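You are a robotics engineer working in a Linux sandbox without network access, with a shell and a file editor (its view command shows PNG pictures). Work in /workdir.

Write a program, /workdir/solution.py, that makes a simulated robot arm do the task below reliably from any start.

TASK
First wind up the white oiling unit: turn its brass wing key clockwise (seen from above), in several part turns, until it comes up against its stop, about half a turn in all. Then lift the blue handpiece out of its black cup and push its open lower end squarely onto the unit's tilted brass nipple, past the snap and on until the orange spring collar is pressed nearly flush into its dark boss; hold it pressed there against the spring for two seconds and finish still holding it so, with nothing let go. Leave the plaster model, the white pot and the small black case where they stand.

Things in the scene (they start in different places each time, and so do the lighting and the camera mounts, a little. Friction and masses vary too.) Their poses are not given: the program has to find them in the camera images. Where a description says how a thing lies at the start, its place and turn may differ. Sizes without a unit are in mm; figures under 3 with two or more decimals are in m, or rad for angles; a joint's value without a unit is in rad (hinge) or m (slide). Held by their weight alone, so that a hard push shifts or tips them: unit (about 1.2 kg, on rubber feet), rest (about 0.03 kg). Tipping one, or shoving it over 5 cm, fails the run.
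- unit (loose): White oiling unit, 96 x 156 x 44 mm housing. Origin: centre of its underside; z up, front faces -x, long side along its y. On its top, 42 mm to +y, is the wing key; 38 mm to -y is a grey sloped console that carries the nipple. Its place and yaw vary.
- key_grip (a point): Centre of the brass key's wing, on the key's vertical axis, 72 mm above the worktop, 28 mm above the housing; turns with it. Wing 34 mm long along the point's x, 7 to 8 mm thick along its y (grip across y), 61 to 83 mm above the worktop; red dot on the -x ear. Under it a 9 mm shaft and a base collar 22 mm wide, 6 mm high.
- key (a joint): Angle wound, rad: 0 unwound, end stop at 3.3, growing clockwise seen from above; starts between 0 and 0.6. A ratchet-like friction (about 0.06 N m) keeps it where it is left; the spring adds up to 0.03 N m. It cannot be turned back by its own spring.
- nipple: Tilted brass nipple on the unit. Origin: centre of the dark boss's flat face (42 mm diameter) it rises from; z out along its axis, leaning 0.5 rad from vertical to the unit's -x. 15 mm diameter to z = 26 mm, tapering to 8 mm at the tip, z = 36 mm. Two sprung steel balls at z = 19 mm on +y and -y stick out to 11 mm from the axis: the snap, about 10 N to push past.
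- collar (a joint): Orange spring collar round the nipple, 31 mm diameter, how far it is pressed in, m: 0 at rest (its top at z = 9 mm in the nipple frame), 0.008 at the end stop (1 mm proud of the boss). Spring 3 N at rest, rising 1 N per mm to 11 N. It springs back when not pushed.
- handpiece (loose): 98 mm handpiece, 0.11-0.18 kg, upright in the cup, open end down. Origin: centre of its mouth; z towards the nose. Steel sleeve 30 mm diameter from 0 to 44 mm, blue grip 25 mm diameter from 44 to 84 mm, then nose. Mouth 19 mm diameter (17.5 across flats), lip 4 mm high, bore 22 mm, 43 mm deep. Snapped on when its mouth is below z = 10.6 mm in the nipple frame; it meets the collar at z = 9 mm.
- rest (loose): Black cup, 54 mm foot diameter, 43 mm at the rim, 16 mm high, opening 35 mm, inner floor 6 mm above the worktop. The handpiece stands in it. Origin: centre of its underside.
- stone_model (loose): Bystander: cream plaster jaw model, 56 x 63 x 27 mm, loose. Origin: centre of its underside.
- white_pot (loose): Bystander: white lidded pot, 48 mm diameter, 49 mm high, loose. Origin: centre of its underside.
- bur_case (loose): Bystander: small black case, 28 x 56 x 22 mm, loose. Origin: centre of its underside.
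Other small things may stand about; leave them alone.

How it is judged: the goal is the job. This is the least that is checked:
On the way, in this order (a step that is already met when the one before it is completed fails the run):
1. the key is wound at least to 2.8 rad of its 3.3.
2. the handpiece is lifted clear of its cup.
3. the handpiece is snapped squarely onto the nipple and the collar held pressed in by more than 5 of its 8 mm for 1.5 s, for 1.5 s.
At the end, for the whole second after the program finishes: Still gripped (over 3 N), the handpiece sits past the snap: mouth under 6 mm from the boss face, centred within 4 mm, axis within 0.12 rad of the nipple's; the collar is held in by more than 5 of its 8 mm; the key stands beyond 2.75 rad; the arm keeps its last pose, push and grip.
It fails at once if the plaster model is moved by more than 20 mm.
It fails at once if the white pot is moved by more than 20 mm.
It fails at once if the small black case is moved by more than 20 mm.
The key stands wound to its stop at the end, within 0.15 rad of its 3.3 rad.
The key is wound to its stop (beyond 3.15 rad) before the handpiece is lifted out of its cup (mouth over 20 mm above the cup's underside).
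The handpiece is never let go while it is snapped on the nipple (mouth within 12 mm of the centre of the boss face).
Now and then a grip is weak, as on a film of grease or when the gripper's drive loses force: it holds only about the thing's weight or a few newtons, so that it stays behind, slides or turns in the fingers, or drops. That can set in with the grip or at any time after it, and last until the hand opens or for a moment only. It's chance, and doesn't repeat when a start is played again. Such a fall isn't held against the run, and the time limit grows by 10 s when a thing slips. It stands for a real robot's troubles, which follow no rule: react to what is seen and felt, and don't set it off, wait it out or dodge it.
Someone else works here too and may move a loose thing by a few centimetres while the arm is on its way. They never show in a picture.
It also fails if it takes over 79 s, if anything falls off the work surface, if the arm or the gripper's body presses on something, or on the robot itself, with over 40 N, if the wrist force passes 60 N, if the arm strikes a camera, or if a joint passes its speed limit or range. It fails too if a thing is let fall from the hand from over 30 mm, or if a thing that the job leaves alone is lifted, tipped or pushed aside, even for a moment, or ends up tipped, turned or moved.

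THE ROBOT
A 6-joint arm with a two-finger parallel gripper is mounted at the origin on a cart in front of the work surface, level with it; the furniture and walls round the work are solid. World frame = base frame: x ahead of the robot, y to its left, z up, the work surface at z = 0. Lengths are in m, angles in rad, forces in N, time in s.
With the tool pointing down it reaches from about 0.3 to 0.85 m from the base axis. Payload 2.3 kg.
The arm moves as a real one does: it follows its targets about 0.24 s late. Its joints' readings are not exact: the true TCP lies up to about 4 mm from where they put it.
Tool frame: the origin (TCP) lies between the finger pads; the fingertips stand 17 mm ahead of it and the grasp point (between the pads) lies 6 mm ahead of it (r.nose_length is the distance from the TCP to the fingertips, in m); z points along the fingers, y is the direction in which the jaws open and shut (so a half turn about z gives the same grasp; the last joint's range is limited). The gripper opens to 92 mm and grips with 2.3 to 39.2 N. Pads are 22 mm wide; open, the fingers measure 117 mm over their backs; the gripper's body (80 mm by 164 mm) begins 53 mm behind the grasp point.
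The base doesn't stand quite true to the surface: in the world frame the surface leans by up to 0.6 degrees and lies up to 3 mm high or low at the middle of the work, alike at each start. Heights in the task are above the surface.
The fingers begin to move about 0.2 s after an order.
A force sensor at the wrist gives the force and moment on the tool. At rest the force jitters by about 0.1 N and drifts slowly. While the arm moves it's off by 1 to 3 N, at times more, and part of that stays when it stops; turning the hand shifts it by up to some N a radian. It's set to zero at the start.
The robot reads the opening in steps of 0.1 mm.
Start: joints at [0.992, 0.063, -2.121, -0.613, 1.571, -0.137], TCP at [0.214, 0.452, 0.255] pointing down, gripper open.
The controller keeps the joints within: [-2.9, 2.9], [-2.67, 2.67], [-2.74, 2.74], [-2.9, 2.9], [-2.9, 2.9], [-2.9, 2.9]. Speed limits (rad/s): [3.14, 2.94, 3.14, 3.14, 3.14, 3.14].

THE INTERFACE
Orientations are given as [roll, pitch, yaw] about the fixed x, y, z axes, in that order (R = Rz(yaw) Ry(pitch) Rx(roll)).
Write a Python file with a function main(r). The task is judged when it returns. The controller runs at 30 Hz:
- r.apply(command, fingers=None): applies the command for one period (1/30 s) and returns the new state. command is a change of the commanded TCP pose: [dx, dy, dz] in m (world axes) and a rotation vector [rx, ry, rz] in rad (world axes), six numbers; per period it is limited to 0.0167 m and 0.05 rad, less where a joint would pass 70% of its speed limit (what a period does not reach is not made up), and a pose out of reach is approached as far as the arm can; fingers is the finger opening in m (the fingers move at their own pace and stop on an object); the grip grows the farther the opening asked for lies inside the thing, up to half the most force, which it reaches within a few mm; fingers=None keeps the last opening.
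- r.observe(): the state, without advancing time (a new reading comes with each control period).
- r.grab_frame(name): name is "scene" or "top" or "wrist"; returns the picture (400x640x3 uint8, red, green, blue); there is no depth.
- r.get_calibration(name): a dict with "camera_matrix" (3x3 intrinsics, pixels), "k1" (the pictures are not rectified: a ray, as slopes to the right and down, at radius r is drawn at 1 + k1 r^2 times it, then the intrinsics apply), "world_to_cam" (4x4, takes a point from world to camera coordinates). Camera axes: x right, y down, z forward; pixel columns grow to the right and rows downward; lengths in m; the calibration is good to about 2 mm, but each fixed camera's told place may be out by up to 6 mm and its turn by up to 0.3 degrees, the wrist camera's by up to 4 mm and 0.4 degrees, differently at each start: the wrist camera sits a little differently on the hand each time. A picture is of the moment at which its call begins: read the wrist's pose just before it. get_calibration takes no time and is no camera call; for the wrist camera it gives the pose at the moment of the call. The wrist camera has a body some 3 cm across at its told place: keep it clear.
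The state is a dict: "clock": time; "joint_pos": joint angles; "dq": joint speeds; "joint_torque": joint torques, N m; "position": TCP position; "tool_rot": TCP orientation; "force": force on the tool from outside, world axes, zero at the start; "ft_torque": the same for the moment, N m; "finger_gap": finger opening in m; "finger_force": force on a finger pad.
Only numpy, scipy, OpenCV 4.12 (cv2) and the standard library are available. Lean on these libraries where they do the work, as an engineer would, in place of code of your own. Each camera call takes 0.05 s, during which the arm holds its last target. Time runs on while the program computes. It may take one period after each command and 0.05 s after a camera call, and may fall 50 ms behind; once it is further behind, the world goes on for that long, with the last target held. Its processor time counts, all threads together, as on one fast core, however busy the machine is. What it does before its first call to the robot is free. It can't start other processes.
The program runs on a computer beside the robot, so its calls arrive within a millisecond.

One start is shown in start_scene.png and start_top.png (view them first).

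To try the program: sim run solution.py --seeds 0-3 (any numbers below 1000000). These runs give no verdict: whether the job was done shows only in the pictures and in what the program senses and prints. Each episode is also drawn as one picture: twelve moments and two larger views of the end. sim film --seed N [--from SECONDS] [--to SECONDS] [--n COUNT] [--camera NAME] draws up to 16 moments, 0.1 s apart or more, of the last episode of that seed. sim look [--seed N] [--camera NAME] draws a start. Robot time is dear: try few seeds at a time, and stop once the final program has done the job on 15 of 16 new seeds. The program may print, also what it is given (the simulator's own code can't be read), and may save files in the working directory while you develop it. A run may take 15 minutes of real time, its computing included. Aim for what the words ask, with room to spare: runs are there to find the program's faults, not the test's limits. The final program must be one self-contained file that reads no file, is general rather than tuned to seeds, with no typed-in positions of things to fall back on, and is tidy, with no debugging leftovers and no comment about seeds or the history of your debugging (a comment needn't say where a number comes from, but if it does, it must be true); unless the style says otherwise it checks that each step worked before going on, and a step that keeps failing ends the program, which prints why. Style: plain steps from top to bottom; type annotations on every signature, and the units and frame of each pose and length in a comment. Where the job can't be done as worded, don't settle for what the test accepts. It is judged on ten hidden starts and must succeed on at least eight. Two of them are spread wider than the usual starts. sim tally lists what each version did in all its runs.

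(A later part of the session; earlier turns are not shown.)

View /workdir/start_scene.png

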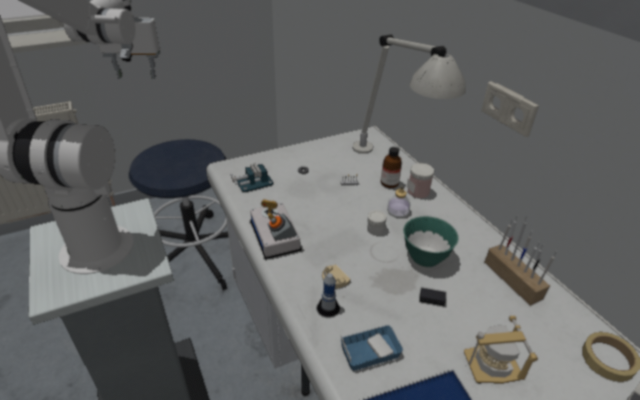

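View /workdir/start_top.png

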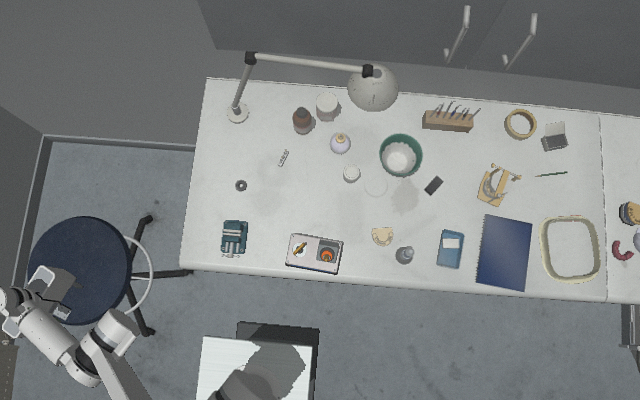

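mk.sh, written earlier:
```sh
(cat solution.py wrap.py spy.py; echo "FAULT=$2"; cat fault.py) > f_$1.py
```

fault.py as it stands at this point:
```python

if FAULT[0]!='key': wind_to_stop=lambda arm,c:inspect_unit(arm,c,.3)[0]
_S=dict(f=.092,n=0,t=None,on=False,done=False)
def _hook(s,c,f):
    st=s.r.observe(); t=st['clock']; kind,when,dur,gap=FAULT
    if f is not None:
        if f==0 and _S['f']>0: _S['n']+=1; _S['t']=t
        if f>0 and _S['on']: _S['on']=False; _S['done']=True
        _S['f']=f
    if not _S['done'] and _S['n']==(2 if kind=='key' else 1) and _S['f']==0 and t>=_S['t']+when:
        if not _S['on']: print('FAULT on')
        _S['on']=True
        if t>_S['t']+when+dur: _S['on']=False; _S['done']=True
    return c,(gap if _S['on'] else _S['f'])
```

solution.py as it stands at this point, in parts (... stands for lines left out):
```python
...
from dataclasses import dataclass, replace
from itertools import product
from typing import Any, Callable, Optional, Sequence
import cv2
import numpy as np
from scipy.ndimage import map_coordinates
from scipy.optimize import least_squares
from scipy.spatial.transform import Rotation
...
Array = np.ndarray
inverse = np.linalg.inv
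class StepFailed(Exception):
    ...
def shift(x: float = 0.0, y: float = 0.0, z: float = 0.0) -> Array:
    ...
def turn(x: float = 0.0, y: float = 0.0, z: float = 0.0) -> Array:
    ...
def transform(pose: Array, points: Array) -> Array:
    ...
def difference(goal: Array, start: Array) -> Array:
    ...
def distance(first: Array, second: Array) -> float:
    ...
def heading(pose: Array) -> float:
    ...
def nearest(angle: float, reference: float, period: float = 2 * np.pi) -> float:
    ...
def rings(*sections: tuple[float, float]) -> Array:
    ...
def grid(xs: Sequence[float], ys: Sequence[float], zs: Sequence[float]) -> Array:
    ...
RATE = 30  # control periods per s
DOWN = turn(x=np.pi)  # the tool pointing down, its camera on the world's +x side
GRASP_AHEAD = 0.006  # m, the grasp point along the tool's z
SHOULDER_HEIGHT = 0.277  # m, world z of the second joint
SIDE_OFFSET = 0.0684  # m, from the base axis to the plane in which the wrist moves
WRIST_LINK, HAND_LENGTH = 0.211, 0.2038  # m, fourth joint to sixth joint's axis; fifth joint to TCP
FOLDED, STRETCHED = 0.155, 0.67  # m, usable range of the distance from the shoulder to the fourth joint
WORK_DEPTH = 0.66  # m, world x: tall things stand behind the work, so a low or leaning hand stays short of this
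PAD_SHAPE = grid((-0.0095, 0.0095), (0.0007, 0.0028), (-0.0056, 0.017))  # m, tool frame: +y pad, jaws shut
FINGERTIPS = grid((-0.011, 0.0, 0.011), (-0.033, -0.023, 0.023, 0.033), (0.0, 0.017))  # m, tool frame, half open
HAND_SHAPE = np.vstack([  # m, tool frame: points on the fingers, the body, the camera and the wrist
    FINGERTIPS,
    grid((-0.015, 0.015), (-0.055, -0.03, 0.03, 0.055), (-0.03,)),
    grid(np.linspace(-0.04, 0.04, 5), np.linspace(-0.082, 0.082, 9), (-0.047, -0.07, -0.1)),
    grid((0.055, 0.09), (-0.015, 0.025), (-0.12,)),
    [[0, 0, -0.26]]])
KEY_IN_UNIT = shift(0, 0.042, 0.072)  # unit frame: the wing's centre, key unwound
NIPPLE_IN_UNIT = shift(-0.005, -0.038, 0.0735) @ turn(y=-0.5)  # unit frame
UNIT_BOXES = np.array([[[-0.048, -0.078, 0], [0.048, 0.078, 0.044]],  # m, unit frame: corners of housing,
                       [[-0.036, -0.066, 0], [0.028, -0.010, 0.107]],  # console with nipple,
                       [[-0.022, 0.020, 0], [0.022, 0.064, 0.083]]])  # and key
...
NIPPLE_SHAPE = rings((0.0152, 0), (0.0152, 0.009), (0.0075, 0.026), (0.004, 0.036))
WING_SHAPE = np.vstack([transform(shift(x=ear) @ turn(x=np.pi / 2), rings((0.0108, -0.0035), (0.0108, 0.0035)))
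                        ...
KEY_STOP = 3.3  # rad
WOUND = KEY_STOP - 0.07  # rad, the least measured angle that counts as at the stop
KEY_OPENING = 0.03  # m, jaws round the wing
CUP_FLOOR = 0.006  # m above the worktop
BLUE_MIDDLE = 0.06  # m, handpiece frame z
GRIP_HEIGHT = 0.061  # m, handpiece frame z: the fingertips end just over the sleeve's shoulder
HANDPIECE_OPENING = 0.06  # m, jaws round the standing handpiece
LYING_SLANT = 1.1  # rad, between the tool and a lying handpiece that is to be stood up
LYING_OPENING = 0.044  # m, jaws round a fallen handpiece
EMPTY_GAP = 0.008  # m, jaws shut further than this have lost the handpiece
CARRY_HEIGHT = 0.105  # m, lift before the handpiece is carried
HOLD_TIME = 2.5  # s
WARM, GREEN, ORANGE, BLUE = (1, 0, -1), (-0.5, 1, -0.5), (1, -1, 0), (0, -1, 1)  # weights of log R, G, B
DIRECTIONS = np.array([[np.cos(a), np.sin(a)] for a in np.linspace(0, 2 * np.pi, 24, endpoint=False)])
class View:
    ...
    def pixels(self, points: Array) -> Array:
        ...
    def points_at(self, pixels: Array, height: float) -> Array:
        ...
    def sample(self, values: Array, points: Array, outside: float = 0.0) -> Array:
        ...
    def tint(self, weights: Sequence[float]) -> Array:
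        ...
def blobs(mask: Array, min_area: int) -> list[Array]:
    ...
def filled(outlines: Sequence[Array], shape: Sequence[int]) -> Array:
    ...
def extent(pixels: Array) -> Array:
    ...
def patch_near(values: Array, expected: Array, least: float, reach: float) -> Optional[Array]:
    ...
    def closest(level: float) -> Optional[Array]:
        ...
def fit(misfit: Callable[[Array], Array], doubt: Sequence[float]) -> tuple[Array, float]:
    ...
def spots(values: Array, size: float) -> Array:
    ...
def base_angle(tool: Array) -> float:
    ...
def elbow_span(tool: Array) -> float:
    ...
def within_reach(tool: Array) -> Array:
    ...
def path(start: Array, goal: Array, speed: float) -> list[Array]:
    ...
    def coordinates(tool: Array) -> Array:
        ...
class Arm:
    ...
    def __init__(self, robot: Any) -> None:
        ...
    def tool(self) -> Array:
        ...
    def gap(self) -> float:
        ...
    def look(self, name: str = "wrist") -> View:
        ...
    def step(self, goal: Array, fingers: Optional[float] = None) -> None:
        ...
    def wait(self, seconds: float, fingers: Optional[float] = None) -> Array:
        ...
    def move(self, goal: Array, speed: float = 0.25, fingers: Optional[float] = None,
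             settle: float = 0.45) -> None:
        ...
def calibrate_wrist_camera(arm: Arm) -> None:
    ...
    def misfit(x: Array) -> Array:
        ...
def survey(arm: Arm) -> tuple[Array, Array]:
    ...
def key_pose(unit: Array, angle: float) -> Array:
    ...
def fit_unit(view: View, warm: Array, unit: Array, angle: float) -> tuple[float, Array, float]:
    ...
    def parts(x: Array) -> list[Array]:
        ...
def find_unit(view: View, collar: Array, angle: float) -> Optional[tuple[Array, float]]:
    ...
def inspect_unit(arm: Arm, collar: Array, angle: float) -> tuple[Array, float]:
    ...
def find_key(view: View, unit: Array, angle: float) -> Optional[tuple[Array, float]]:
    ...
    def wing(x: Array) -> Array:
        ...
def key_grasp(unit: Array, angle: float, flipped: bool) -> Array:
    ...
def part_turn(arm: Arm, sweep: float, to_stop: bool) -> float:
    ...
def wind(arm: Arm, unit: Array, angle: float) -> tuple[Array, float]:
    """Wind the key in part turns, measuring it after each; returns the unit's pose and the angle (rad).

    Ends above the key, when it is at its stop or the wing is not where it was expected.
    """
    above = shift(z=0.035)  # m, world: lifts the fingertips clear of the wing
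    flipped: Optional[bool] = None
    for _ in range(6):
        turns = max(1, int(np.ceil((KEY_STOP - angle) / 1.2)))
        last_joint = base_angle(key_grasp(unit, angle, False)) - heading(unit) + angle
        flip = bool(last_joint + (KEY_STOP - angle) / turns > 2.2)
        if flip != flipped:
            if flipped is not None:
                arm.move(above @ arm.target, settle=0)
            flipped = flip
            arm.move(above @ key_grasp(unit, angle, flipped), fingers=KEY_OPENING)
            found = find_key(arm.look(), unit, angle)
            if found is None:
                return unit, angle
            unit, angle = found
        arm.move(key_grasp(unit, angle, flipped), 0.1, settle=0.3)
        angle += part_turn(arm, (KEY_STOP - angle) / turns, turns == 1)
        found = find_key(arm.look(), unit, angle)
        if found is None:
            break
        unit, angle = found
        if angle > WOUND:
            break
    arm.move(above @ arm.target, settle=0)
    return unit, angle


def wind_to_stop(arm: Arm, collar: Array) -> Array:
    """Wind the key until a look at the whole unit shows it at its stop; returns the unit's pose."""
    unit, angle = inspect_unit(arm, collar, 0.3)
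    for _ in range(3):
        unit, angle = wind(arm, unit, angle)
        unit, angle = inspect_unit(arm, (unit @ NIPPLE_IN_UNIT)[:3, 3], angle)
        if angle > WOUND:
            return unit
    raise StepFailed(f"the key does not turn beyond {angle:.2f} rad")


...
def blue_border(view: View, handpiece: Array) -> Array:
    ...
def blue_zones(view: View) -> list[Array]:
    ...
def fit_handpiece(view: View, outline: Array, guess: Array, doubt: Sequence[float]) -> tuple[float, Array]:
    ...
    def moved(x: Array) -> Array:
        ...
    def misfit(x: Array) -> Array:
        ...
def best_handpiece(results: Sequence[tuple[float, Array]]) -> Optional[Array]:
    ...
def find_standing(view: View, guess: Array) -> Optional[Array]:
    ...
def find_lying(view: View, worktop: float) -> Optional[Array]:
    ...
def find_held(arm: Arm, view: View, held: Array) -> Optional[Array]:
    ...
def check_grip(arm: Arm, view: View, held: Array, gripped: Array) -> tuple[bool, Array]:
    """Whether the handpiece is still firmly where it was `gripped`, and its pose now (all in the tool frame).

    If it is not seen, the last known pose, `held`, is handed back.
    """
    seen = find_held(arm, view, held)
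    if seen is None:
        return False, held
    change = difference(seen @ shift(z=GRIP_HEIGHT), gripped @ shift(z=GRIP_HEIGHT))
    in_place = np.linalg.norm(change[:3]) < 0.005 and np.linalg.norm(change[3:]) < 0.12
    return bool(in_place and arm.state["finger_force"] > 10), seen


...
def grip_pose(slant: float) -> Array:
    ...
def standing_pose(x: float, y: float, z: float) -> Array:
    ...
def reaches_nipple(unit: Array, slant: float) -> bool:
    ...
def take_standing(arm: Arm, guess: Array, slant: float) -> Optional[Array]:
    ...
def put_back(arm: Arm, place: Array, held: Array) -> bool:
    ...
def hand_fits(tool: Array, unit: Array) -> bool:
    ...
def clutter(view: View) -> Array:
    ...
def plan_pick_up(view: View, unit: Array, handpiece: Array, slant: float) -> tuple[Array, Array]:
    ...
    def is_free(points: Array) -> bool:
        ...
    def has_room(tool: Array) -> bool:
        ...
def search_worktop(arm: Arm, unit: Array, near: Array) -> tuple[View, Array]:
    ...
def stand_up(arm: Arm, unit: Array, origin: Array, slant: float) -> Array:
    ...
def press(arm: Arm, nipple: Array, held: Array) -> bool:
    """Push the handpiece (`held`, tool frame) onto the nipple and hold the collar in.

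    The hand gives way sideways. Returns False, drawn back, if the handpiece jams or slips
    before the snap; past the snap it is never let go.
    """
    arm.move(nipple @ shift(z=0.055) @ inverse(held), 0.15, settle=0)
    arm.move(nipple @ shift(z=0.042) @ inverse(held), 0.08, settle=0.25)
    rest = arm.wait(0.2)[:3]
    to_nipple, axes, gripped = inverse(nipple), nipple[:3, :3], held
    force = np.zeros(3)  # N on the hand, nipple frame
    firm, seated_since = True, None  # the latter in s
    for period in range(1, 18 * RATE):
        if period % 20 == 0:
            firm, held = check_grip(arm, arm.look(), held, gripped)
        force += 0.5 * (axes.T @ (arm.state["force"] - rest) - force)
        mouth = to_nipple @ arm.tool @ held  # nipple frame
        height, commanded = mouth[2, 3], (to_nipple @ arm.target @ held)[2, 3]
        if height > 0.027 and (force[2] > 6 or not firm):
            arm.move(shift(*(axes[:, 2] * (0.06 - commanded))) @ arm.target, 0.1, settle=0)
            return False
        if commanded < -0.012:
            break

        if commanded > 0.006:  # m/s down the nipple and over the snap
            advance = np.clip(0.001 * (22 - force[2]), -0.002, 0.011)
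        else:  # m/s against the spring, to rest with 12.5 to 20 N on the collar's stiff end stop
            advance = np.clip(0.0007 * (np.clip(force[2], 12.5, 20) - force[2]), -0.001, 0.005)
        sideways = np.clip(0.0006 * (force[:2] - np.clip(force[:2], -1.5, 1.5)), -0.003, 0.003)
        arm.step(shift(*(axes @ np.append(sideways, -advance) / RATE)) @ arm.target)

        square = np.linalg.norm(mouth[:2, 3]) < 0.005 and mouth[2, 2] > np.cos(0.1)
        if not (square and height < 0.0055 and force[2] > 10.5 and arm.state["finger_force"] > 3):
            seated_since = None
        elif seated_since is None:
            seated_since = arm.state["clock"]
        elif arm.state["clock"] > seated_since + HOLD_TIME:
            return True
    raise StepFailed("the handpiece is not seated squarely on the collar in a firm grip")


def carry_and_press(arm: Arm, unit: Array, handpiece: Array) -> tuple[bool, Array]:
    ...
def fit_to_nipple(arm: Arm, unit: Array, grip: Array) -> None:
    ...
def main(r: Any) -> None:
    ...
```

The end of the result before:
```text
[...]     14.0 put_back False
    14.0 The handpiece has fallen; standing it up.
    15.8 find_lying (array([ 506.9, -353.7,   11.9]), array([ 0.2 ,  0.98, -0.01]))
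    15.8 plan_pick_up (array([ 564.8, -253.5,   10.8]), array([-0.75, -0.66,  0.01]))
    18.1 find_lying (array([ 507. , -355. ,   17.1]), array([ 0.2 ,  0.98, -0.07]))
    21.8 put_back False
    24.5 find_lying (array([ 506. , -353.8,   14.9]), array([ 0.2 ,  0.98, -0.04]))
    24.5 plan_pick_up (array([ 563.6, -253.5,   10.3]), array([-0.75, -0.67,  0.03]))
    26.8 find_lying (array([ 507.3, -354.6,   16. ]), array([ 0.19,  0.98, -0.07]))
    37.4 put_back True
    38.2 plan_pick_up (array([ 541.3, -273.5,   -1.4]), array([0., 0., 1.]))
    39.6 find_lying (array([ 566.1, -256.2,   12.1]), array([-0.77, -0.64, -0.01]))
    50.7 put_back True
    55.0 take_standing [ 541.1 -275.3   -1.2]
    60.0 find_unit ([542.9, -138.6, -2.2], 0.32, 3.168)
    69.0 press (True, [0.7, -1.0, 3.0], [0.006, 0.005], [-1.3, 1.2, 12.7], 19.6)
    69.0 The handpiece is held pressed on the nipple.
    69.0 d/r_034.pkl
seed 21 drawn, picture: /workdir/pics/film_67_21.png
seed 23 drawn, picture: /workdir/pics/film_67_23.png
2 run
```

```bash
cd /workdir; python3 -c "
import pickle,numpy as np
np.set_printoptions(precision=4,suppress=True,linewidth=200)
log,tr=pickle.load(open(f'd/r_034.pkl','rb'))
for s in tr[::3]:
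    if 19.8<s['clock']<22: print(round(s['clock'],2),s['position'],s['force'].round(1),round(s['finger_gap'],4),round(s['finger_force'],1))
"
python3 - <<'E'
s=open('solution.py').read()
a='''        if commanded > 0.006:  # m/s'''
assert a in s
s=s.replace(a,'''        on_collar = commanded < 0.006 or (height < 0.013 and force[2] > 3)
        if not on_collar:  # m/s''')
open('solution.py','w').write(s)
E
awk 'length>120' solution.py; wc -l solution.py; sed -n '/taking the handpiece/,$p' solution.py
```

```text
19.88 [ 0.5188 -0.2941  0.0254] [ 0.3 -0.4 -0.2] 0.044 0.0
19.98 [ 0.519  -0.2942  0.0241] [ 0.1 -0.4  0. ] 0.044 0.0
20.08 [ 0.5193 -0.2944  0.0238] [-0.  -0.3 -0.1] 0.044 0.0
20.18 [ 0.5194 -0.2945  0.0237] [-0.3 -0.4  0.1] 0.044 0.0
20.28 [ 0.5194 -0.2945  0.0234] [-0.2 -0.4  0.2] 0.044 0.0
20.38 [ 0.5193 -0.2944  0.0232] [-0.3 -0.3  0. ] 0.0425 0.0
20.48 [ 0.5193 -0.2944  0.023 ] [-0.3 -0.5  0. ] 0.0319 0.0
20.58 [ 0.5193 -0.2944  0.023 ] [-0.6 -0.6  0.4] 0.0246 19.6
20.68 [ 0.5193 -0.2944  0.023 ] [-0.6 -0.7  0.6] 0.0246 19.6
20.78 [ 0.5193 -0.2944  0.023 ] [-0.5 -0.7  0.6] 0.0247 10.0
20.88 [ 0.5194 -0.2944  0.023 ] [-0.4 -0.6  0.6] 0.0247 9.2
20.98 [ 0.5194 -0.2944  0.023 ] [-0.4 -0.6 -0.6] 0.0247 9.2
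21.08 [ 0.5194 -0.2944  0.0245] [-0.  -0.5 -1.1] 0.0247 9.2
21.18 [ 0.5194 -0.2944  0.0308] [-0.2  0.1  2.7] 0.0238 9.3
21.28 [ 0.5201 -0.2949  0.0439] [ 0.3 -0.   0.6] 0.0058 0.0
21.38 [ 0.52   -0.2949  0.0595] [-0.   0.1  0.4] 0.0007 0.0
21.48 [ 0.5203 -0.2951  0.0776] [-0.  -0.6 -0.1] 0.0004 0.0
21.58 [ 0.5203 -0.295   0.0954] [-0.8 -1.   0.5] 0.0004 0.0
21.68 [ 0.5201 -0.2949  0.1104] [-1.1 -0.1  0.6] 0.0004 0.0
21.78 [ 0.5202 -0.295   0.1206] [-0.2  0.   0.3] 0.0004 0.0
21.88 [ 0.5198 -0.2947  0.1246] [-0.2 -0.3  0.2] 0.0004 0.0
21.98 [ 0.5189 -0.2941  0.1257] [-0.3 -0.3 -0.8] 0.0004 0.0
874 solution.py
# ---------------------------------------------------------------- taking the handpiece

def grip_pose(slant: float) -> Array:
    """The tool pose in the handpiece's frame, leaning by `slant` (rad) to the handpiece's +x.

    A slanted grip keeps the hand near upright at the tilted nipple, where the elbow has little
    room to fold, and shows the camera the handpiece from the side.
    """
    return shift(z=GRIP_HEIGHT) @ turn(y=slant) @ DOWN @ shift(z=-GRASP_AHEAD)


def standing_pose(x: float, y: float, z: float) -> Array:
    """The pose of the upright handpiece with its mouth at a world point (m).

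    Its x axis, to which the hand leans, points sideways as seen from the base: that needs
    no extra reach, and no room behind.
    """
    return shift(x, y, z) @ turn(z=np.arctan2(y, x) - np.pi / 2)


def reaches_nipple(unit: Array, slant: float) -> bool:
    """Whether the arm can push the handpiece on when it is gripped at this slant (rad)."""
    return all(FOLDED < elbow_span(unit @ NIPPLE_IN_UNIT @ shift(z=z) @ grip_pose(slant)) < STRETCHED
               for z in (0, 0.03, 0.06))


def take_standing(arm: Arm, guess: Array, slant: float) -> Optional[Array]:
    """Close the jaws at a slant (rad) on the upright handpiece near a pose; returns its pose, or None."""
    for _ in range(4):
        arm.move(guess @ grip_pose(slant) @ shift(z=-0.075), fingers=HANDPIECE_OPENING)
        handpiece = find_standing(arm.look(), guess)
        if handpiece is None:
            return None
        miss, guess = distance(handpiece, guess), handpiece
        if miss > 0.012:
            continue
        arm.move(guess @ grip_pose(slant), 0.12)
        handpiece = find_standing(arm.look(), guess)
        if handpiece is not None and distance(handpiece, guess) < 0.008:
            arm.move(handpiece @ grip_pose(slant) @ inverse(arm.tool) @ arm.target, 0.05, settle=0.1)
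            arm.wait(0.65, 0.0)
            return handpiece
    return None


def put_back(arm: Arm, place: Array, held: Array) -> bool:
    """Set the handpiece (`held`, tool frame) down at a pose and let go; False if it has dropped.

    It may go on sliding, so it is measured anew on the way down.
    """
    if arm.gap < EMPTY_GAP:
        return False
    mouth = arm.target @ held
    if np.linalg.norm(mouth[:2, 3] - place[:2, 3]) > 0.01:
        arm.move(shift(z=CARRY_HEIGHT) @ place @ inverse(held), settle=0)
    for height in (0.045, 0.016):  # m above the place
        if (arm.target @ held)[2, 3] > place[2, 3] + height + 0.002:
            arm.move(shift(z=height) @ place @ inverse(held), 0.2, settle=0.25)
            seen = find_held(arm, arm.look(), held)
            if arm.gap < EMPTY_GAP:
                return False
            if seen is None:
                break
            held = seen
    arm.move(shift(*(place - arm.target @ held)[:2, 3]) @ arm.target, 0.05, settle=0)
    rest = arm.wait(0.2)
    while (arm.target @ held)[2, 3] > place[2, 3] - 0.003 and arm.state["force"][2] < rest[2] + 3:
        arm.step(shift(z=-0.012 / RATE) @ arm.target)
    arm.wait(0.6, LYING_OPENING)
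    return True


# ---------------------------------------------------------------- standing a fallen handpiece up

def hand_fits(tool: Array, unit: Array) -> bool:
    """Whether the arm can take a tool pose, with the hand 4 mm or more off the unit."""
    hand = transform(tool, HAND_SHAPE)
    points = transform(inverse(unit), hand)
    touches = any(np.all((points > low - 0.004) & (points < high + 0.004), axis=1).any() for low, high in UNIT_BOXES)
    last_joint = nearest(base_angle(tool) - heading(tool), 0)
    return (not touches and hand[:, 0].max() < WORK_DEPTH
            and FOLDED < elbow_span(tool) < STRETCHED and abs(last_joint) < 2.5)


def clutter(view: View) -> Array:
    """A map that is 1 where the picture is cream, like the plaster, or black, like the cup and the case."""
    brightness = cv2.blur(view.image.max(axis=2), (3, 3))
    darkest, bright = np.percentile(brightness[::4, ::4], (0.1, 80))
    black = (brightness < darkest + 0.26 * (bright - darkest)) & (view.tint(BLUE) < 0.3)
    return (black | (view.tint(WARM) > 0.25)).astype(np.float32)


def plan_pick_up(view: View, unit: Array, handpiece: Array, slant: float) -> tuple[Array, Array]:
    """How to grip the lying handpiece (tool pose in its frame), and the pose at which to set it down.

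    If there is room for a slanted grip, it is stood on a free spot where it can be taken at `slant`
    (rad). Otherwise it is gripped from straight above and laid down nearby, where there is room.
    """
    taken = clutter(view)
    # These grips lie 3 mm high, to keep the fingertips off the worktop.
    slanted, upright = (shift(x=0.003) @ grip_pose(angle) for angle in (LYING_SLANT, np.pi / 2))
    offsets = sorted(product((0.0, 0.03, -0.03, -0.06), (0.0, -0.03, 0.03, -0.06, 0.06, -0.09)),
                     key=lambda offset: np.hypot(*offset))  # m, world x and y

    def is_free(points: Array) -> bool:
        beside_unit = np.any(np.abs(transform(inverse(unit), points)[:, :2]) > UNIT_BOXES[0, 1, :2], axis=1)
        return bool(beside_unit.all() and view.sample(taken, points, outside=1).sum() < 1)

    def has_room(tool: Array) -> bool:
        return hand_fits(tool, unit) and is_free(transform(tool, FINGERTIPS))

    if has_room(handpiece @ slanted):
        x, y, _ = transform(handpiece, np.array([0, 0, 0.03]))
        for dx, dy in offsets:
            spot = standing_pose(x + dx, y + dy, unit[2, 3])
            if (is_free(transform(spot, rings((0.024, 0), (0.012, 0))))
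                    and hand_fits(spot @ slanted, unit) and hand_fits(spot @ grip_pose(slant), unit)):
                return slanted, spot

    grips = [grip for grip in (upright, upright @ turn(z=np.pi)) if has_room(handpiece @ grip)]
    body = grid((0.0,), (-0.022, 0.0, 0.022), np.linspace(-0.008, 0.106, 9))  # m, handpiece frame, with a margin
    for (dx, dy), yaw, grip in product(offsets, sorted(np.arange(-3, 3.1, 0.5), key=abs), grips):
        spot = shift(dx, dy) @ handpiece @ shift(z=GRIP_HEIGHT) @ turn(x=yaw) @ shift(z=-GRIP_HEIGHT)
        if (is_free(transform(spot, body)) and has_room(spot @ grip)
                and all(has_room(spot @ shift(y=error) @ slanted) for error in (-0.005, 0.005))):
            return grip, spot
    raise StepFailed("the handpiece fell where the hand cannot grip it without touching other things")


def search_worktop(arm: Arm, unit: Array, near: Array) -> tuple[View, Array]:
    """Look from high up round a world point (m) for the lying handpiece; returns the picture and its pose."""
    arm.move(shift(z=max(0.0, 0.15 - arm.target[2, 3])) @ arm.target, settle=0)
    for back in (0.06, 0.15, -0.03):  # m, world x
        arm.move(within_reach(shift(min(near[0] - back, 0.55), near[1], 0.2) @ DOWN), fingers=0.092)
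        view = arm.look()
        handpiece = find_lying(view, unit[2, 3])
        if handpiece is not None:
            return view, handpiece
    raise StepFailed("the handpiece cannot be found on the worktop")


def stand_up(arm: Arm, unit: Array, origin: Array, slant: float) -> Array:
    """Find the handpiece, fallen between its former pose and the unit, and stand it up; returns its pose."""
    view, expected = search_worktop(arm, unit, (origin[:3, 3] + unit[:3, 3]) / 2)
    for _ in range(4):
        grip, destination = plan_pick_up(view, unit, expected, slant)
        arm.move(within_reach(shift(z=0.115) @ expected @ grip), fingers=LYING_OPENING)
        handpiece = find_lying(arm.look(), unit[2, 3])
        if handpiece is not None and distance(handpiece, expected) < 0.012:
            arm.move(shift(z=0.025) @ handpiece @ grip, 0.2, settle=0)
            arm.move(handpiece @ grip, 0.08, settle=0.3)
            arm.wait(0.6, 0.0)
            held = inverse(arm.tool) @ handpiece
            arm.move(shift(z=CARRY_HEIGHT) @ arm.target, 0.2, settle=0)
            if put_back(arm, destination, held):
                if destination[2, 2] > 0.9:
                    return destination
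                arm.move(shift(z=0.1) @ arm.target, settle=0)
                expected = destination
                continue
        view, expected = search_worktop(arm, unit, expected[:3, 3])
    raise StepFailed("the fallen handpiece cannot be stood up")


# ---------------------------------------------------------------- pressing it on

def press(arm: Arm, nipple: Array, held: Array) -> bool:
    """Push the handpiece (`held`, tool frame) onto the nipple and hold the collar in.

    The hand gives way sideways. Returns False, drawn back, if the handpiece jams or slips
    before the snap; past the snap it is never let go.
    """
    arm.move(nipple @ shift(z=0.055) @ inverse(held), 0.15, settle=0)
    arm.move(nipple @ shift(z=0.042) @ inverse(held), 0.08, settle=0.25)
    rest = arm.wait(0.2)[:3]
    to_nipple, axes, gripped = inverse(nipple), nipple[:3, :3], held
    force = np.zeros(3)  # N on the hand, nipple frame
    firm, seated_since = True, None  # the latter in s
    for period in range(1, 18 * RATE):
        if period % 20 == 0:
            firm, held = check_grip(arm, arm.look(), held, gripped)
        force += 0.5 * (axes.T @ (arm.state["force"] - rest) - force)
        mouth = to_nipple @ arm.tool @ held  # nipple frame
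        height, commanded = mouth[2, 3], (to_nipple @ arm.target @ held)[2, 3]
        if height > 0.027 and (force[2] > 6 or not firm):
            arm.move(shift(*(axes[:, 2] * (0.06 - commanded))) @ arm.target, 0.1, settle=0)
            return False
        if commanded < -0.012:
            break

        on_collar = commanded < 0.006 or (height < 0.013 and force[2] > 3)
        if not on_collar:  # m/s down the nipple and over the snap
            advance = np.clip(0.001 * (22 - force[2]), -0.002, 0.011)
        else:  # m/s against the spring, to rest with 12.5 to 20 N on the collar's stiff end stop
            advance = np.clip(0.0007 * (np.clip(force[2], 12.5, 20) - force[2]), -0.001, 0.005)
        sideways = np.clip(0.0006 * (force[:2] - np.clip(force[:2], -1.5, 1.5)), -0.003, 0.003)
        arm.step(shift(*(axes @ np.append(sideways, -advance) / RATE)) @ arm.target)

        square = np.linalg.norm(mouth[:2, 3]) < 0.005 and mouth[2, 2] > np.cos(0.1)
        if not (square and height < 0.0055 and force[2] > 10.5 and arm.state["finger_force"] > 3):
            seated_since = None
        elif seated_since is None:
            seated_since = arm.state["clock"]
        elif arm.state["clock"] > seated_since + HOLD_TIME:
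            return True
    raise StepFailed("the handpiece is not seated squarely on the collar in a firm grip")


def carry_and_press(arm: Arm, unit: Array, handpiece: Array) -> tuple[bool, Array]:
    """Lift the gripped handpiece from its pose and press it on, checking the grip at each stage.

    Returns whether it is on (False after a slip), and its last known pose in the tool frame.
    """
    gripped = held = inverse(arm.tool) @ handpiece
    for rise in (0.014, CARRY_HEIGHT - 0.014):
        arm.move(shift(z=rise) @ arm.target, 0.15, settle=0.3)
        firm, held = check_grip(arm, arm.look(), held, gripped)
        if not firm:
            return False, held

    for aside in (0.0, 0.04, -0.04, 0.0):  # m, tool y
        nipple = unit @ NIPPLE_IN_UNIT
        hover = nipple @ inverse(held)  # turned as for the push, and placed to see the nipple beyond the mouth
        hover[:3, 3] = nipple[:3, 3] - hover[:3, :3] @ [held[0, 3] + 0.042, aside, 0.125]
        arm.move(within_reach(hover))
        view = arm.look()
        firm, held = check_grip(arm, view, held, gripped)
        if not firm:
            return False, held
        found = find_unit(view, nipple[:3, 3], KEY_STOP)
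        if found is not None:
            unit = found[0]
            if press(arm, unit @ NIPPLE_IN_UNIT, held):
                return True, held
    raise StepFailed("the handpiece cannot be lined up with the nipple")


def fit_to_nipple(arm: Arm, unit: Array, grip: Array) -> None:
    """Fetch the handpiece from its rough place (m, world) and press it on, gripping anew after a slip."""
    slant = next((slant for slant in (0.5, 0.6, 0.7, 0.8) if reaches_nipple(unit, slant)), None)
    if slant is None:
        raise StepFailed("the nipple is out of the arm's reach")
    place = standing_pose(grip[0], grip[1], unit[2, 3] + CUP_FLOOR)
    for _ in range(5):
        handpiece = take_standing(arm, place, slant)
        if handpiece is not None:
            place = handpiece
            done, held = carry_and_press(arm, unit, handpiece)
            if done:
                return
            print("The handpiece slipped; taking it again.")
            if put_back(arm, place, held) or np.linalg.norm(arm.tool[:2, 3] - place[:2, 3]) < 0.04:
                continue
        print("The handpiece has fallen; standing it up.")
        place = stand_up(arm, unit, place, slant)
    raise StepFailed("the grip on the handpiece keeps failing")


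# ---------------------------------------------------------------- the job

def main(r: Any) -> None:
    """Do the job, or print why it stopped."""
    arm = Arm(r)
    try:
        calibrate_wrist_camera(arm)
        collar, grip = survey(arm)
        unit = wind_to_stop(arm, collar)
        print("The key is wound to its stop.")
        fit_to_nipple(arm, unit, grip)
        print("The handpiece is held pressed on the nipple.")
    except StepFailed as reason:
        print(f"Stopped: {reason}.")
```

```bash
cd /workdir; python3 - <<'E'
s=open('solution.py').read()
def rep(a,b,n=1):
    global s
    assert s.count(a)==n,(a,s.count(a)); s=s.replace(a,b)
def swap(a,b,new):
    global s
    i=s.index(a); j=s.index(b,i); s=s[:i]+new+s[j:]
rep('arm.state["finger_force"] > 10)','arm.state["finger_force"] > 14)')
swap('def standing_pose','def reaches_nipple','''def standing_pose(unit: Array, x: float, y: float, height: float) -> Array:
    """The pose of the upright handpiece at a world x and y, its mouth at a height above the worktop (all m).

    Its x axis, to which the hand leans, points sideways as seen from the base and away from the
    unit: that needs no extra reach, and no room behind.
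    """
    azimuth = np.arctan2(y, x)
    side = 1 if azimuth > np.arctan2(unit[1, 3], unit[0, 3]) else -1
    return shift(x, y, unit[2, 3] + height) @ turn(z=azimuth + side * np.pi / 2)


''')
rep("standing_pose(x + dx, y + dy, unit[2, 3])","standing_pose(unit, x + dx, y + dy, 0.0)")
rep("standing_pose(grip[0], grip[1], unit[2, 3] + CUP_FLOOR)","standing_pose(unit, grip[0], grip[1], CUP_FLOOR)")
rep('''        if angle > WOUND:
            return unit
''','''        if angle > WOUND:
            print(f"The key is wound to its stop, at {angle:.2f} rad.")
            return unit
''')
rep('''HOLD_TIME:
            return True
''','''HOLD_TIME:
            print(f"The handpiece is held pressed on with {force[2]:.0f} N, its mouth {1000 * height:.1f} mm "
                  f"from the boss and its axis {np.arccos(min(mouth[2, 2], 1)):.2f} rad off the nipple's.")
            return True
''')
rep('''        print("The key is wound to its stop.")
''','')
rep('''        print("The handpiece is held pressed on the nipple.")
''','')
rep('''    firm, seated_since = True, None  # the latter in s
''','''    firm = True
    seated_since = None  # s
''')
rep('''        on_collar = commanded < 0.006 or (height < 0.013 and force[2] > 3)
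        if not on_collar:  # m/s down the nipple and over the snap
            advance = np.clip(0.001 * (22 - force[2]), -0.002, 0.011)
        else:  # m/s against the spring, to rest with 12.5 to 20 N on the collar's stiff end stop
            advance = np.clip(0.0007 * (np.clip(force[2], 12.5, 20) - force[2]), -0.001, 0.005)
''','''        on_collar = commanded < 0.006 or (height < 0.013 and force[2] > 3)
        if on_collar:  # m/s against the spring, to rest with 12.5 to 20 N on the collar's stiff end stop
            advance = np.clip(0.0007 * (np.clip(force[2], 12.5, 20) - force[2]), -0.001, 0.005)
        else:  # m/s down the nipple and over the snap
            advance = np.clip(0.001 * (22 - force[2]), -0.002, 0.011)
''')
rep("    for rise in (0.014, CARRY_HEIGHT - 0.014):\n","    for rise in (0.014, CARRY_HEIGHT - 0.014):  # m, world z: the first keeps the fingers round it if it stays\n")
rep("                if destination[2, 2] > 0.9:\n","                if destination[2, 2] > 0.9:  # it stands\n")
open('solution.py','w').write(s)
E
python3 - <<'E'
s=open('/workdir/fault.py').read()
s=s.replace("        if t>_S['t']+when+dur:","        _S['z']=_S.get('z',0)+1 if st['finger_force']==0 else 0\n        if t>_S['t']+when+dur or _S['z']>8:")
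open('/workdir/fault.py','w').write(s)
E
python3 -m pyflakes solution.py 2>&1 | head; sh mk.sh swing "('hp',3.5,99,.02492)"; sim run f_swing.py --seeds 20,27
```

```text
seed 20: ran (40.56 s, 0.06 s of it while the program computed)
  peaks (forces smoothed over 0.04 s; joint_speed as a share of its limit): {'wrist_N': 14.2, 'joint_speed': 0.37}; upsets: ['unit was moved 26 mm at 2.0 s']
  printed:
    3.2 find_unit ([483.9, -124.0, -0.2], 0.16, 0.078)
    8.7 take_standing [ 544.2 -420.9    4.6]
    11.6 FAULT on
    13.8 find_held (array([  0.5,   0. ,  -1.4,   5.3, -14.5,  -2.9]), 1.0)
    13.8 The handpiece slipped; taking it again.
    17.1 find_held (array([ 0.1,  0.1, -0.3, -0.7, -4.6,  0.4]), 1.1)
    18.0 find_held (array([-0. , -0. ,  0.1,  0.6,  2.9, -0.3]), 1.1)
    20.8 put_back True
    24.9 take_standing [ 544.6 -420.6    5. ]
    29.9 find_unit ([483.5, -123.5, -0.5], 0.16, 3.217)
    39.2 The handpiece is held pressed on with 15 N, its mouth 2.7 mm from the boss and its axis 0.01 rad off the nipple's.
    39.2 press (True, [0.7, -0.3, 2.7], [0.015, -0.001], [-0.2, 1.3, 13.7], 19.6)
    39.2 d/r_035.pkl
seed 27: ran (39.86 s, 0.06 s of it while the program computed)
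  peaks (forces smoothed over 0.04 s; joint_speed as a share of its limit): {'wrist_N': 14.91, 'joint_speed': 0.32}; upsets: ['unit was moved 32 mm at 1.9 s']
  printed:
    3.1 find_unit ([481.2, -90.2, -1.4], -0.16, 0.606)
    8.7 take_standing [ 447.2 -415.3    5.4]
    11.5 FAULT on
    13.5 find_held (array([ 0.3, -0. , -0.8,  3.2, -8.7, -1.7]), 1.0)
    13.5 The handpiece slipped; taking it again.
    16.8 find_held (array([  0.2,   0. ,   0.2,  -0.7, -59. ,   0.3]), 1.0)
    17.6 find_held (array([ 0.1, -0. , -0.4,  1.5, -4. , -0.7]), 1.0)
    20.4 put_back True
    24.5 take_standing [ 447.8 -414.9    5.6]
    29.4 find_unit ([481.4, -89.4, -1.8], -0.16, 3.74)
    38.5 The handpiece is held pressed on with 16 N, its mouth 4.4 mm from the boss and its axis 0.01 rad off the nipple's.
    38.5 press (True, [0.6, 0.2, 4.4], [0.012, 0.003], [-1.4, 1.2, 14.8], 19.6)
    38.5 d/r_036.pkl
seed 20 drawn, picture: /workdir/pics/film_69_20.png
seed 27 drawn, picture: /workdir/pics/film_69_27.png
2 run
```

```bash
cd /workdir; sed -i 's/height < 0.0055 and force/height < 0.007 and force/' solution.py; sim run solution.py --seeds 100-107 | grep -v '  printed:'
```

```text
seed 100: ran (42.72 s)
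  peaks (forces smoothed over 0.04 s; joint_speed as a share of its limit): {'wrist_N': 15.66, 'joint_speed': 0.45}
    The key is wound to its stop, at 3.32 rad.
    The handpiece is held pressed on with 17 N, its mouth 2.5 mm from the boss and its axis 0.01 rad off the nipple's.
seed 101: ran (42.72 s)
  peaks (forces smoothed over 0.04 s; joint_speed as a share of its limit): {'wrist_N': 13.23, 'joint_speed': 0.42}
    The key is wound to its stop, at 3.32 rad.
    The handpiece is held pressed on with 15 N, its mouth 3.1 mm from the boss and its axis 0.01 rad off the nipple's.
seed 102: ran (43.18 s)
  peaks (forces smoothed over 0.04 s; joint_speed as a share of its limit): {'wrist_N': 13.0, 'joint_speed': 0.42}; upsets: ['unit was moved 26 mm at 2.2 s']
    The key is wound to its stop, at 3.31 rad.
    The handpiece is held pressed on with 14 N, its mouth 3.3 mm from the boss and its axis 0.01 rad off the nipple's.
seed 103: ran (42.95 s)
  peaks (forces smoothed over 0.04 s; joint_speed as a share of its limit): {'wrist_N': 14.41, 'joint_speed': 0.42}; upsets: ['unit was moved 18 mm at 2.0 s']
    The key is wound to its stop, at 3.33 rad.
    The handpiece is held pressed on with 16 N, its mouth 2.6 mm from the boss and its axis 0.01 rad off the nipple's.
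seed 104: ran (42.72 s)
  peaks (forces smoothed over 0.04 s; joint_speed as a share of its limit): {'wrist_N': 14.08, 'joint_speed': 0.43}
    The key is wound to its stop, at 3.31 rad.
    The handpiece is held pressed on with 14 N, its mouth 1.6 mm from the boss and its axis 0.00 rad off the nipple's.
seed 105: ran (42.98 s)
  peaks (forces smoothed over 0.04 s; joint_speed as a share of its limit): {'wrist_N': 13.8, 'joint_speed': 0.42}; upsets: ['unit was moved 29 mm at 2.4 s']
    The key is wound to its stop, at 3.32 rad.
    The handpiece is held pressed on with 15 N, its mouth 3.4 mm from the boss and its axis 0.01 rad off the nipple's.
seed 106: ran (32.3 s)
  peaks (forces smoothed over 0.04 s; joint_speed as a share of its limit): {'wrist_N': 14.08, 'joint_speed': 0.43}
    The key is wound to its stop, at 3.32 rad.
    The handpiece has fallen; standing it up.
    Stopped: the handpiece cannot be found on the worktop.
seed 107: ran (43.38 s)
  peaks (forces smoothed over 0.04 s; joint_speed as a share of its limit): {'wrist_N': 13.88, 'joint_speed': 0.42}
    The key is wound to its stop, at 3.31 rad.
    The handpiece is held pressed on with 15 N, its mouth 2.8 mm from the boss and its axis 0.01 rad off the nipple's.
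seed 100 drawn, picture: /workdir/pics/film_77_100.png
seed 101 drawn, picture: /workdir/pics/film_77_101.png
seed 102 drawn, picture: /workdir/pics/film_77_102.png
seed 103 drawn, picture: /workdir/pics/film_77_103.png
seed 104 drawn, picture: /workdir/pics/film_77_104.png
seed 105 drawn, picture: /workdir/pics/film_77_105.png
seed 106 drawn, picture: /workdir/pics/film_77_106.png
seed 107 drawn, picture: /workdir/pics/film_77_107.png
8 run
```

View /workdir/pics/film_77_106.png

```bash
cd /workdir; sim film --seed 106 --from 24 --to 27.5 --n 6 --camera wrist
```

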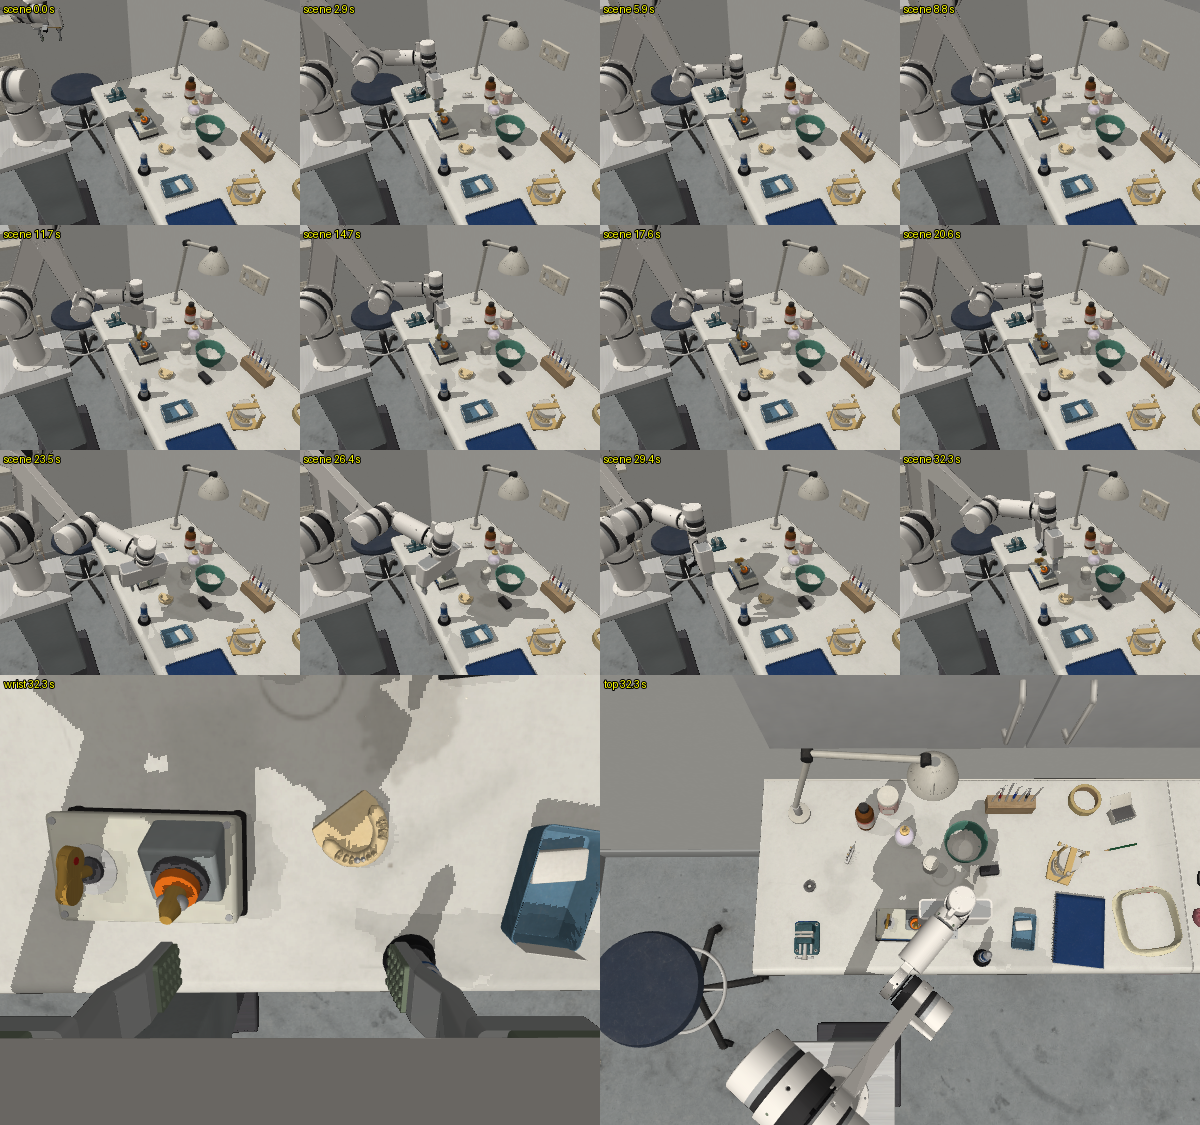

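```text
picture: /workdir/pics/part_5_106.png
```

```bash
cd /workdir; sh mk.sh rec "('hp',999,99,.02492)"; echo "stand_up=lambda *a:(_ for _ in ()).throw(StepFailed('x'))" >> f_rec.py; sim run f_rec.py --seeds 106; cat > off14.py <<'E'
from solution import *
import solution,pickle,glob
L=pickle.load(open(sorted(glob.glob('d/r_*'))[-1],'rb'))[0];l=L[4]
v=View(l[3],l[2]['camera_matrix'],l[2]['k1'],np.linalg.inv(l[2]['world_to_cam']))
im=v.image[...,::-1].copy();t=v.tint(BLUE)
for o in blue_zones(v):cv2.polylines(im,[o.astype(np.int32)],True,(0,0,255))
cv2.imwrite('m.png',cv2.resize(np.hstack([im[50:330,180:440],np.dstack([np.clip(t*400,0,255).astype(np.uint8)]*3)[50:330,180:440]]),None,fx=2.5,fy=2.5,interpolation=cv2.INTER_NEAREST))
E
python3 off14.py
```

View /workdir/m.png

```text
seed 106: ran (7.48 s)
  peaks (forces smoothed over 0.04 s; joint_speed as a share of its limit): {'wrist_N': 0.67, 'joint_speed': 0.31}
  printed:
    3.4 find_unit ([481.8, -182.6, -0.8], -0.01, 0.602)
    6.2 find_standing None
    6.2 take_standing None
    6.2 The handpiece has fallen; standing it up.
    6.2 Stopped: x.
    6.2 d/r_037.pkl
seed 106 drawn, picture: /workdir/pics/film_78_106.png
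1 run
```

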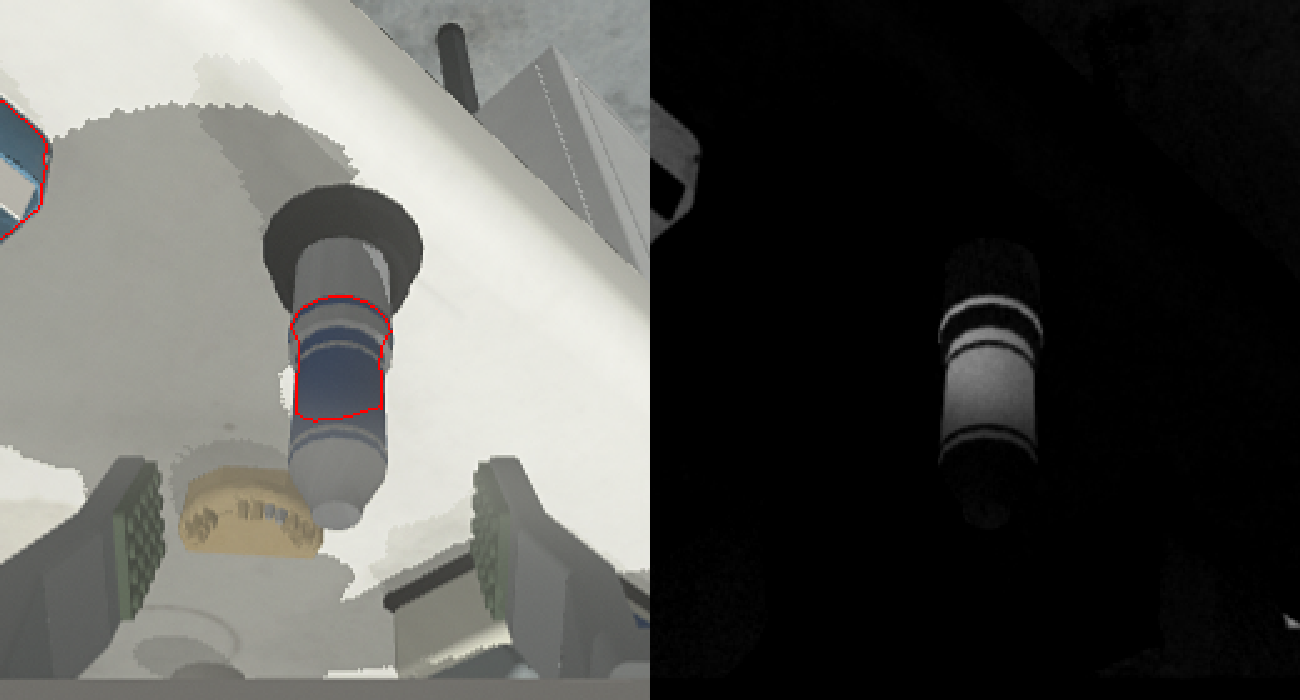

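```bash
cd /workdir; sim film --seed 106 --from 0 --to 6 --n 4 --camera wrist >/dev/null; python3 -c "
import pickle,cv2,numpy as np
a=pickle.load(open('d/r_037.pkl','rb'))[0];b=pickle.load(open('d/r_010.pkl','rb'))[0];c=pickle.load(open('d/r_007.pkl','rb'))[0]
cv2.imwrite('m.png',np.vstack([np.hstack([a[0][3],a[3][3]]),np.hstack([a[4][3],b[5][3]]),np.hstack([b[15][3],c[15][3]])])[...,::-1])"
```

View /workdir/m.png

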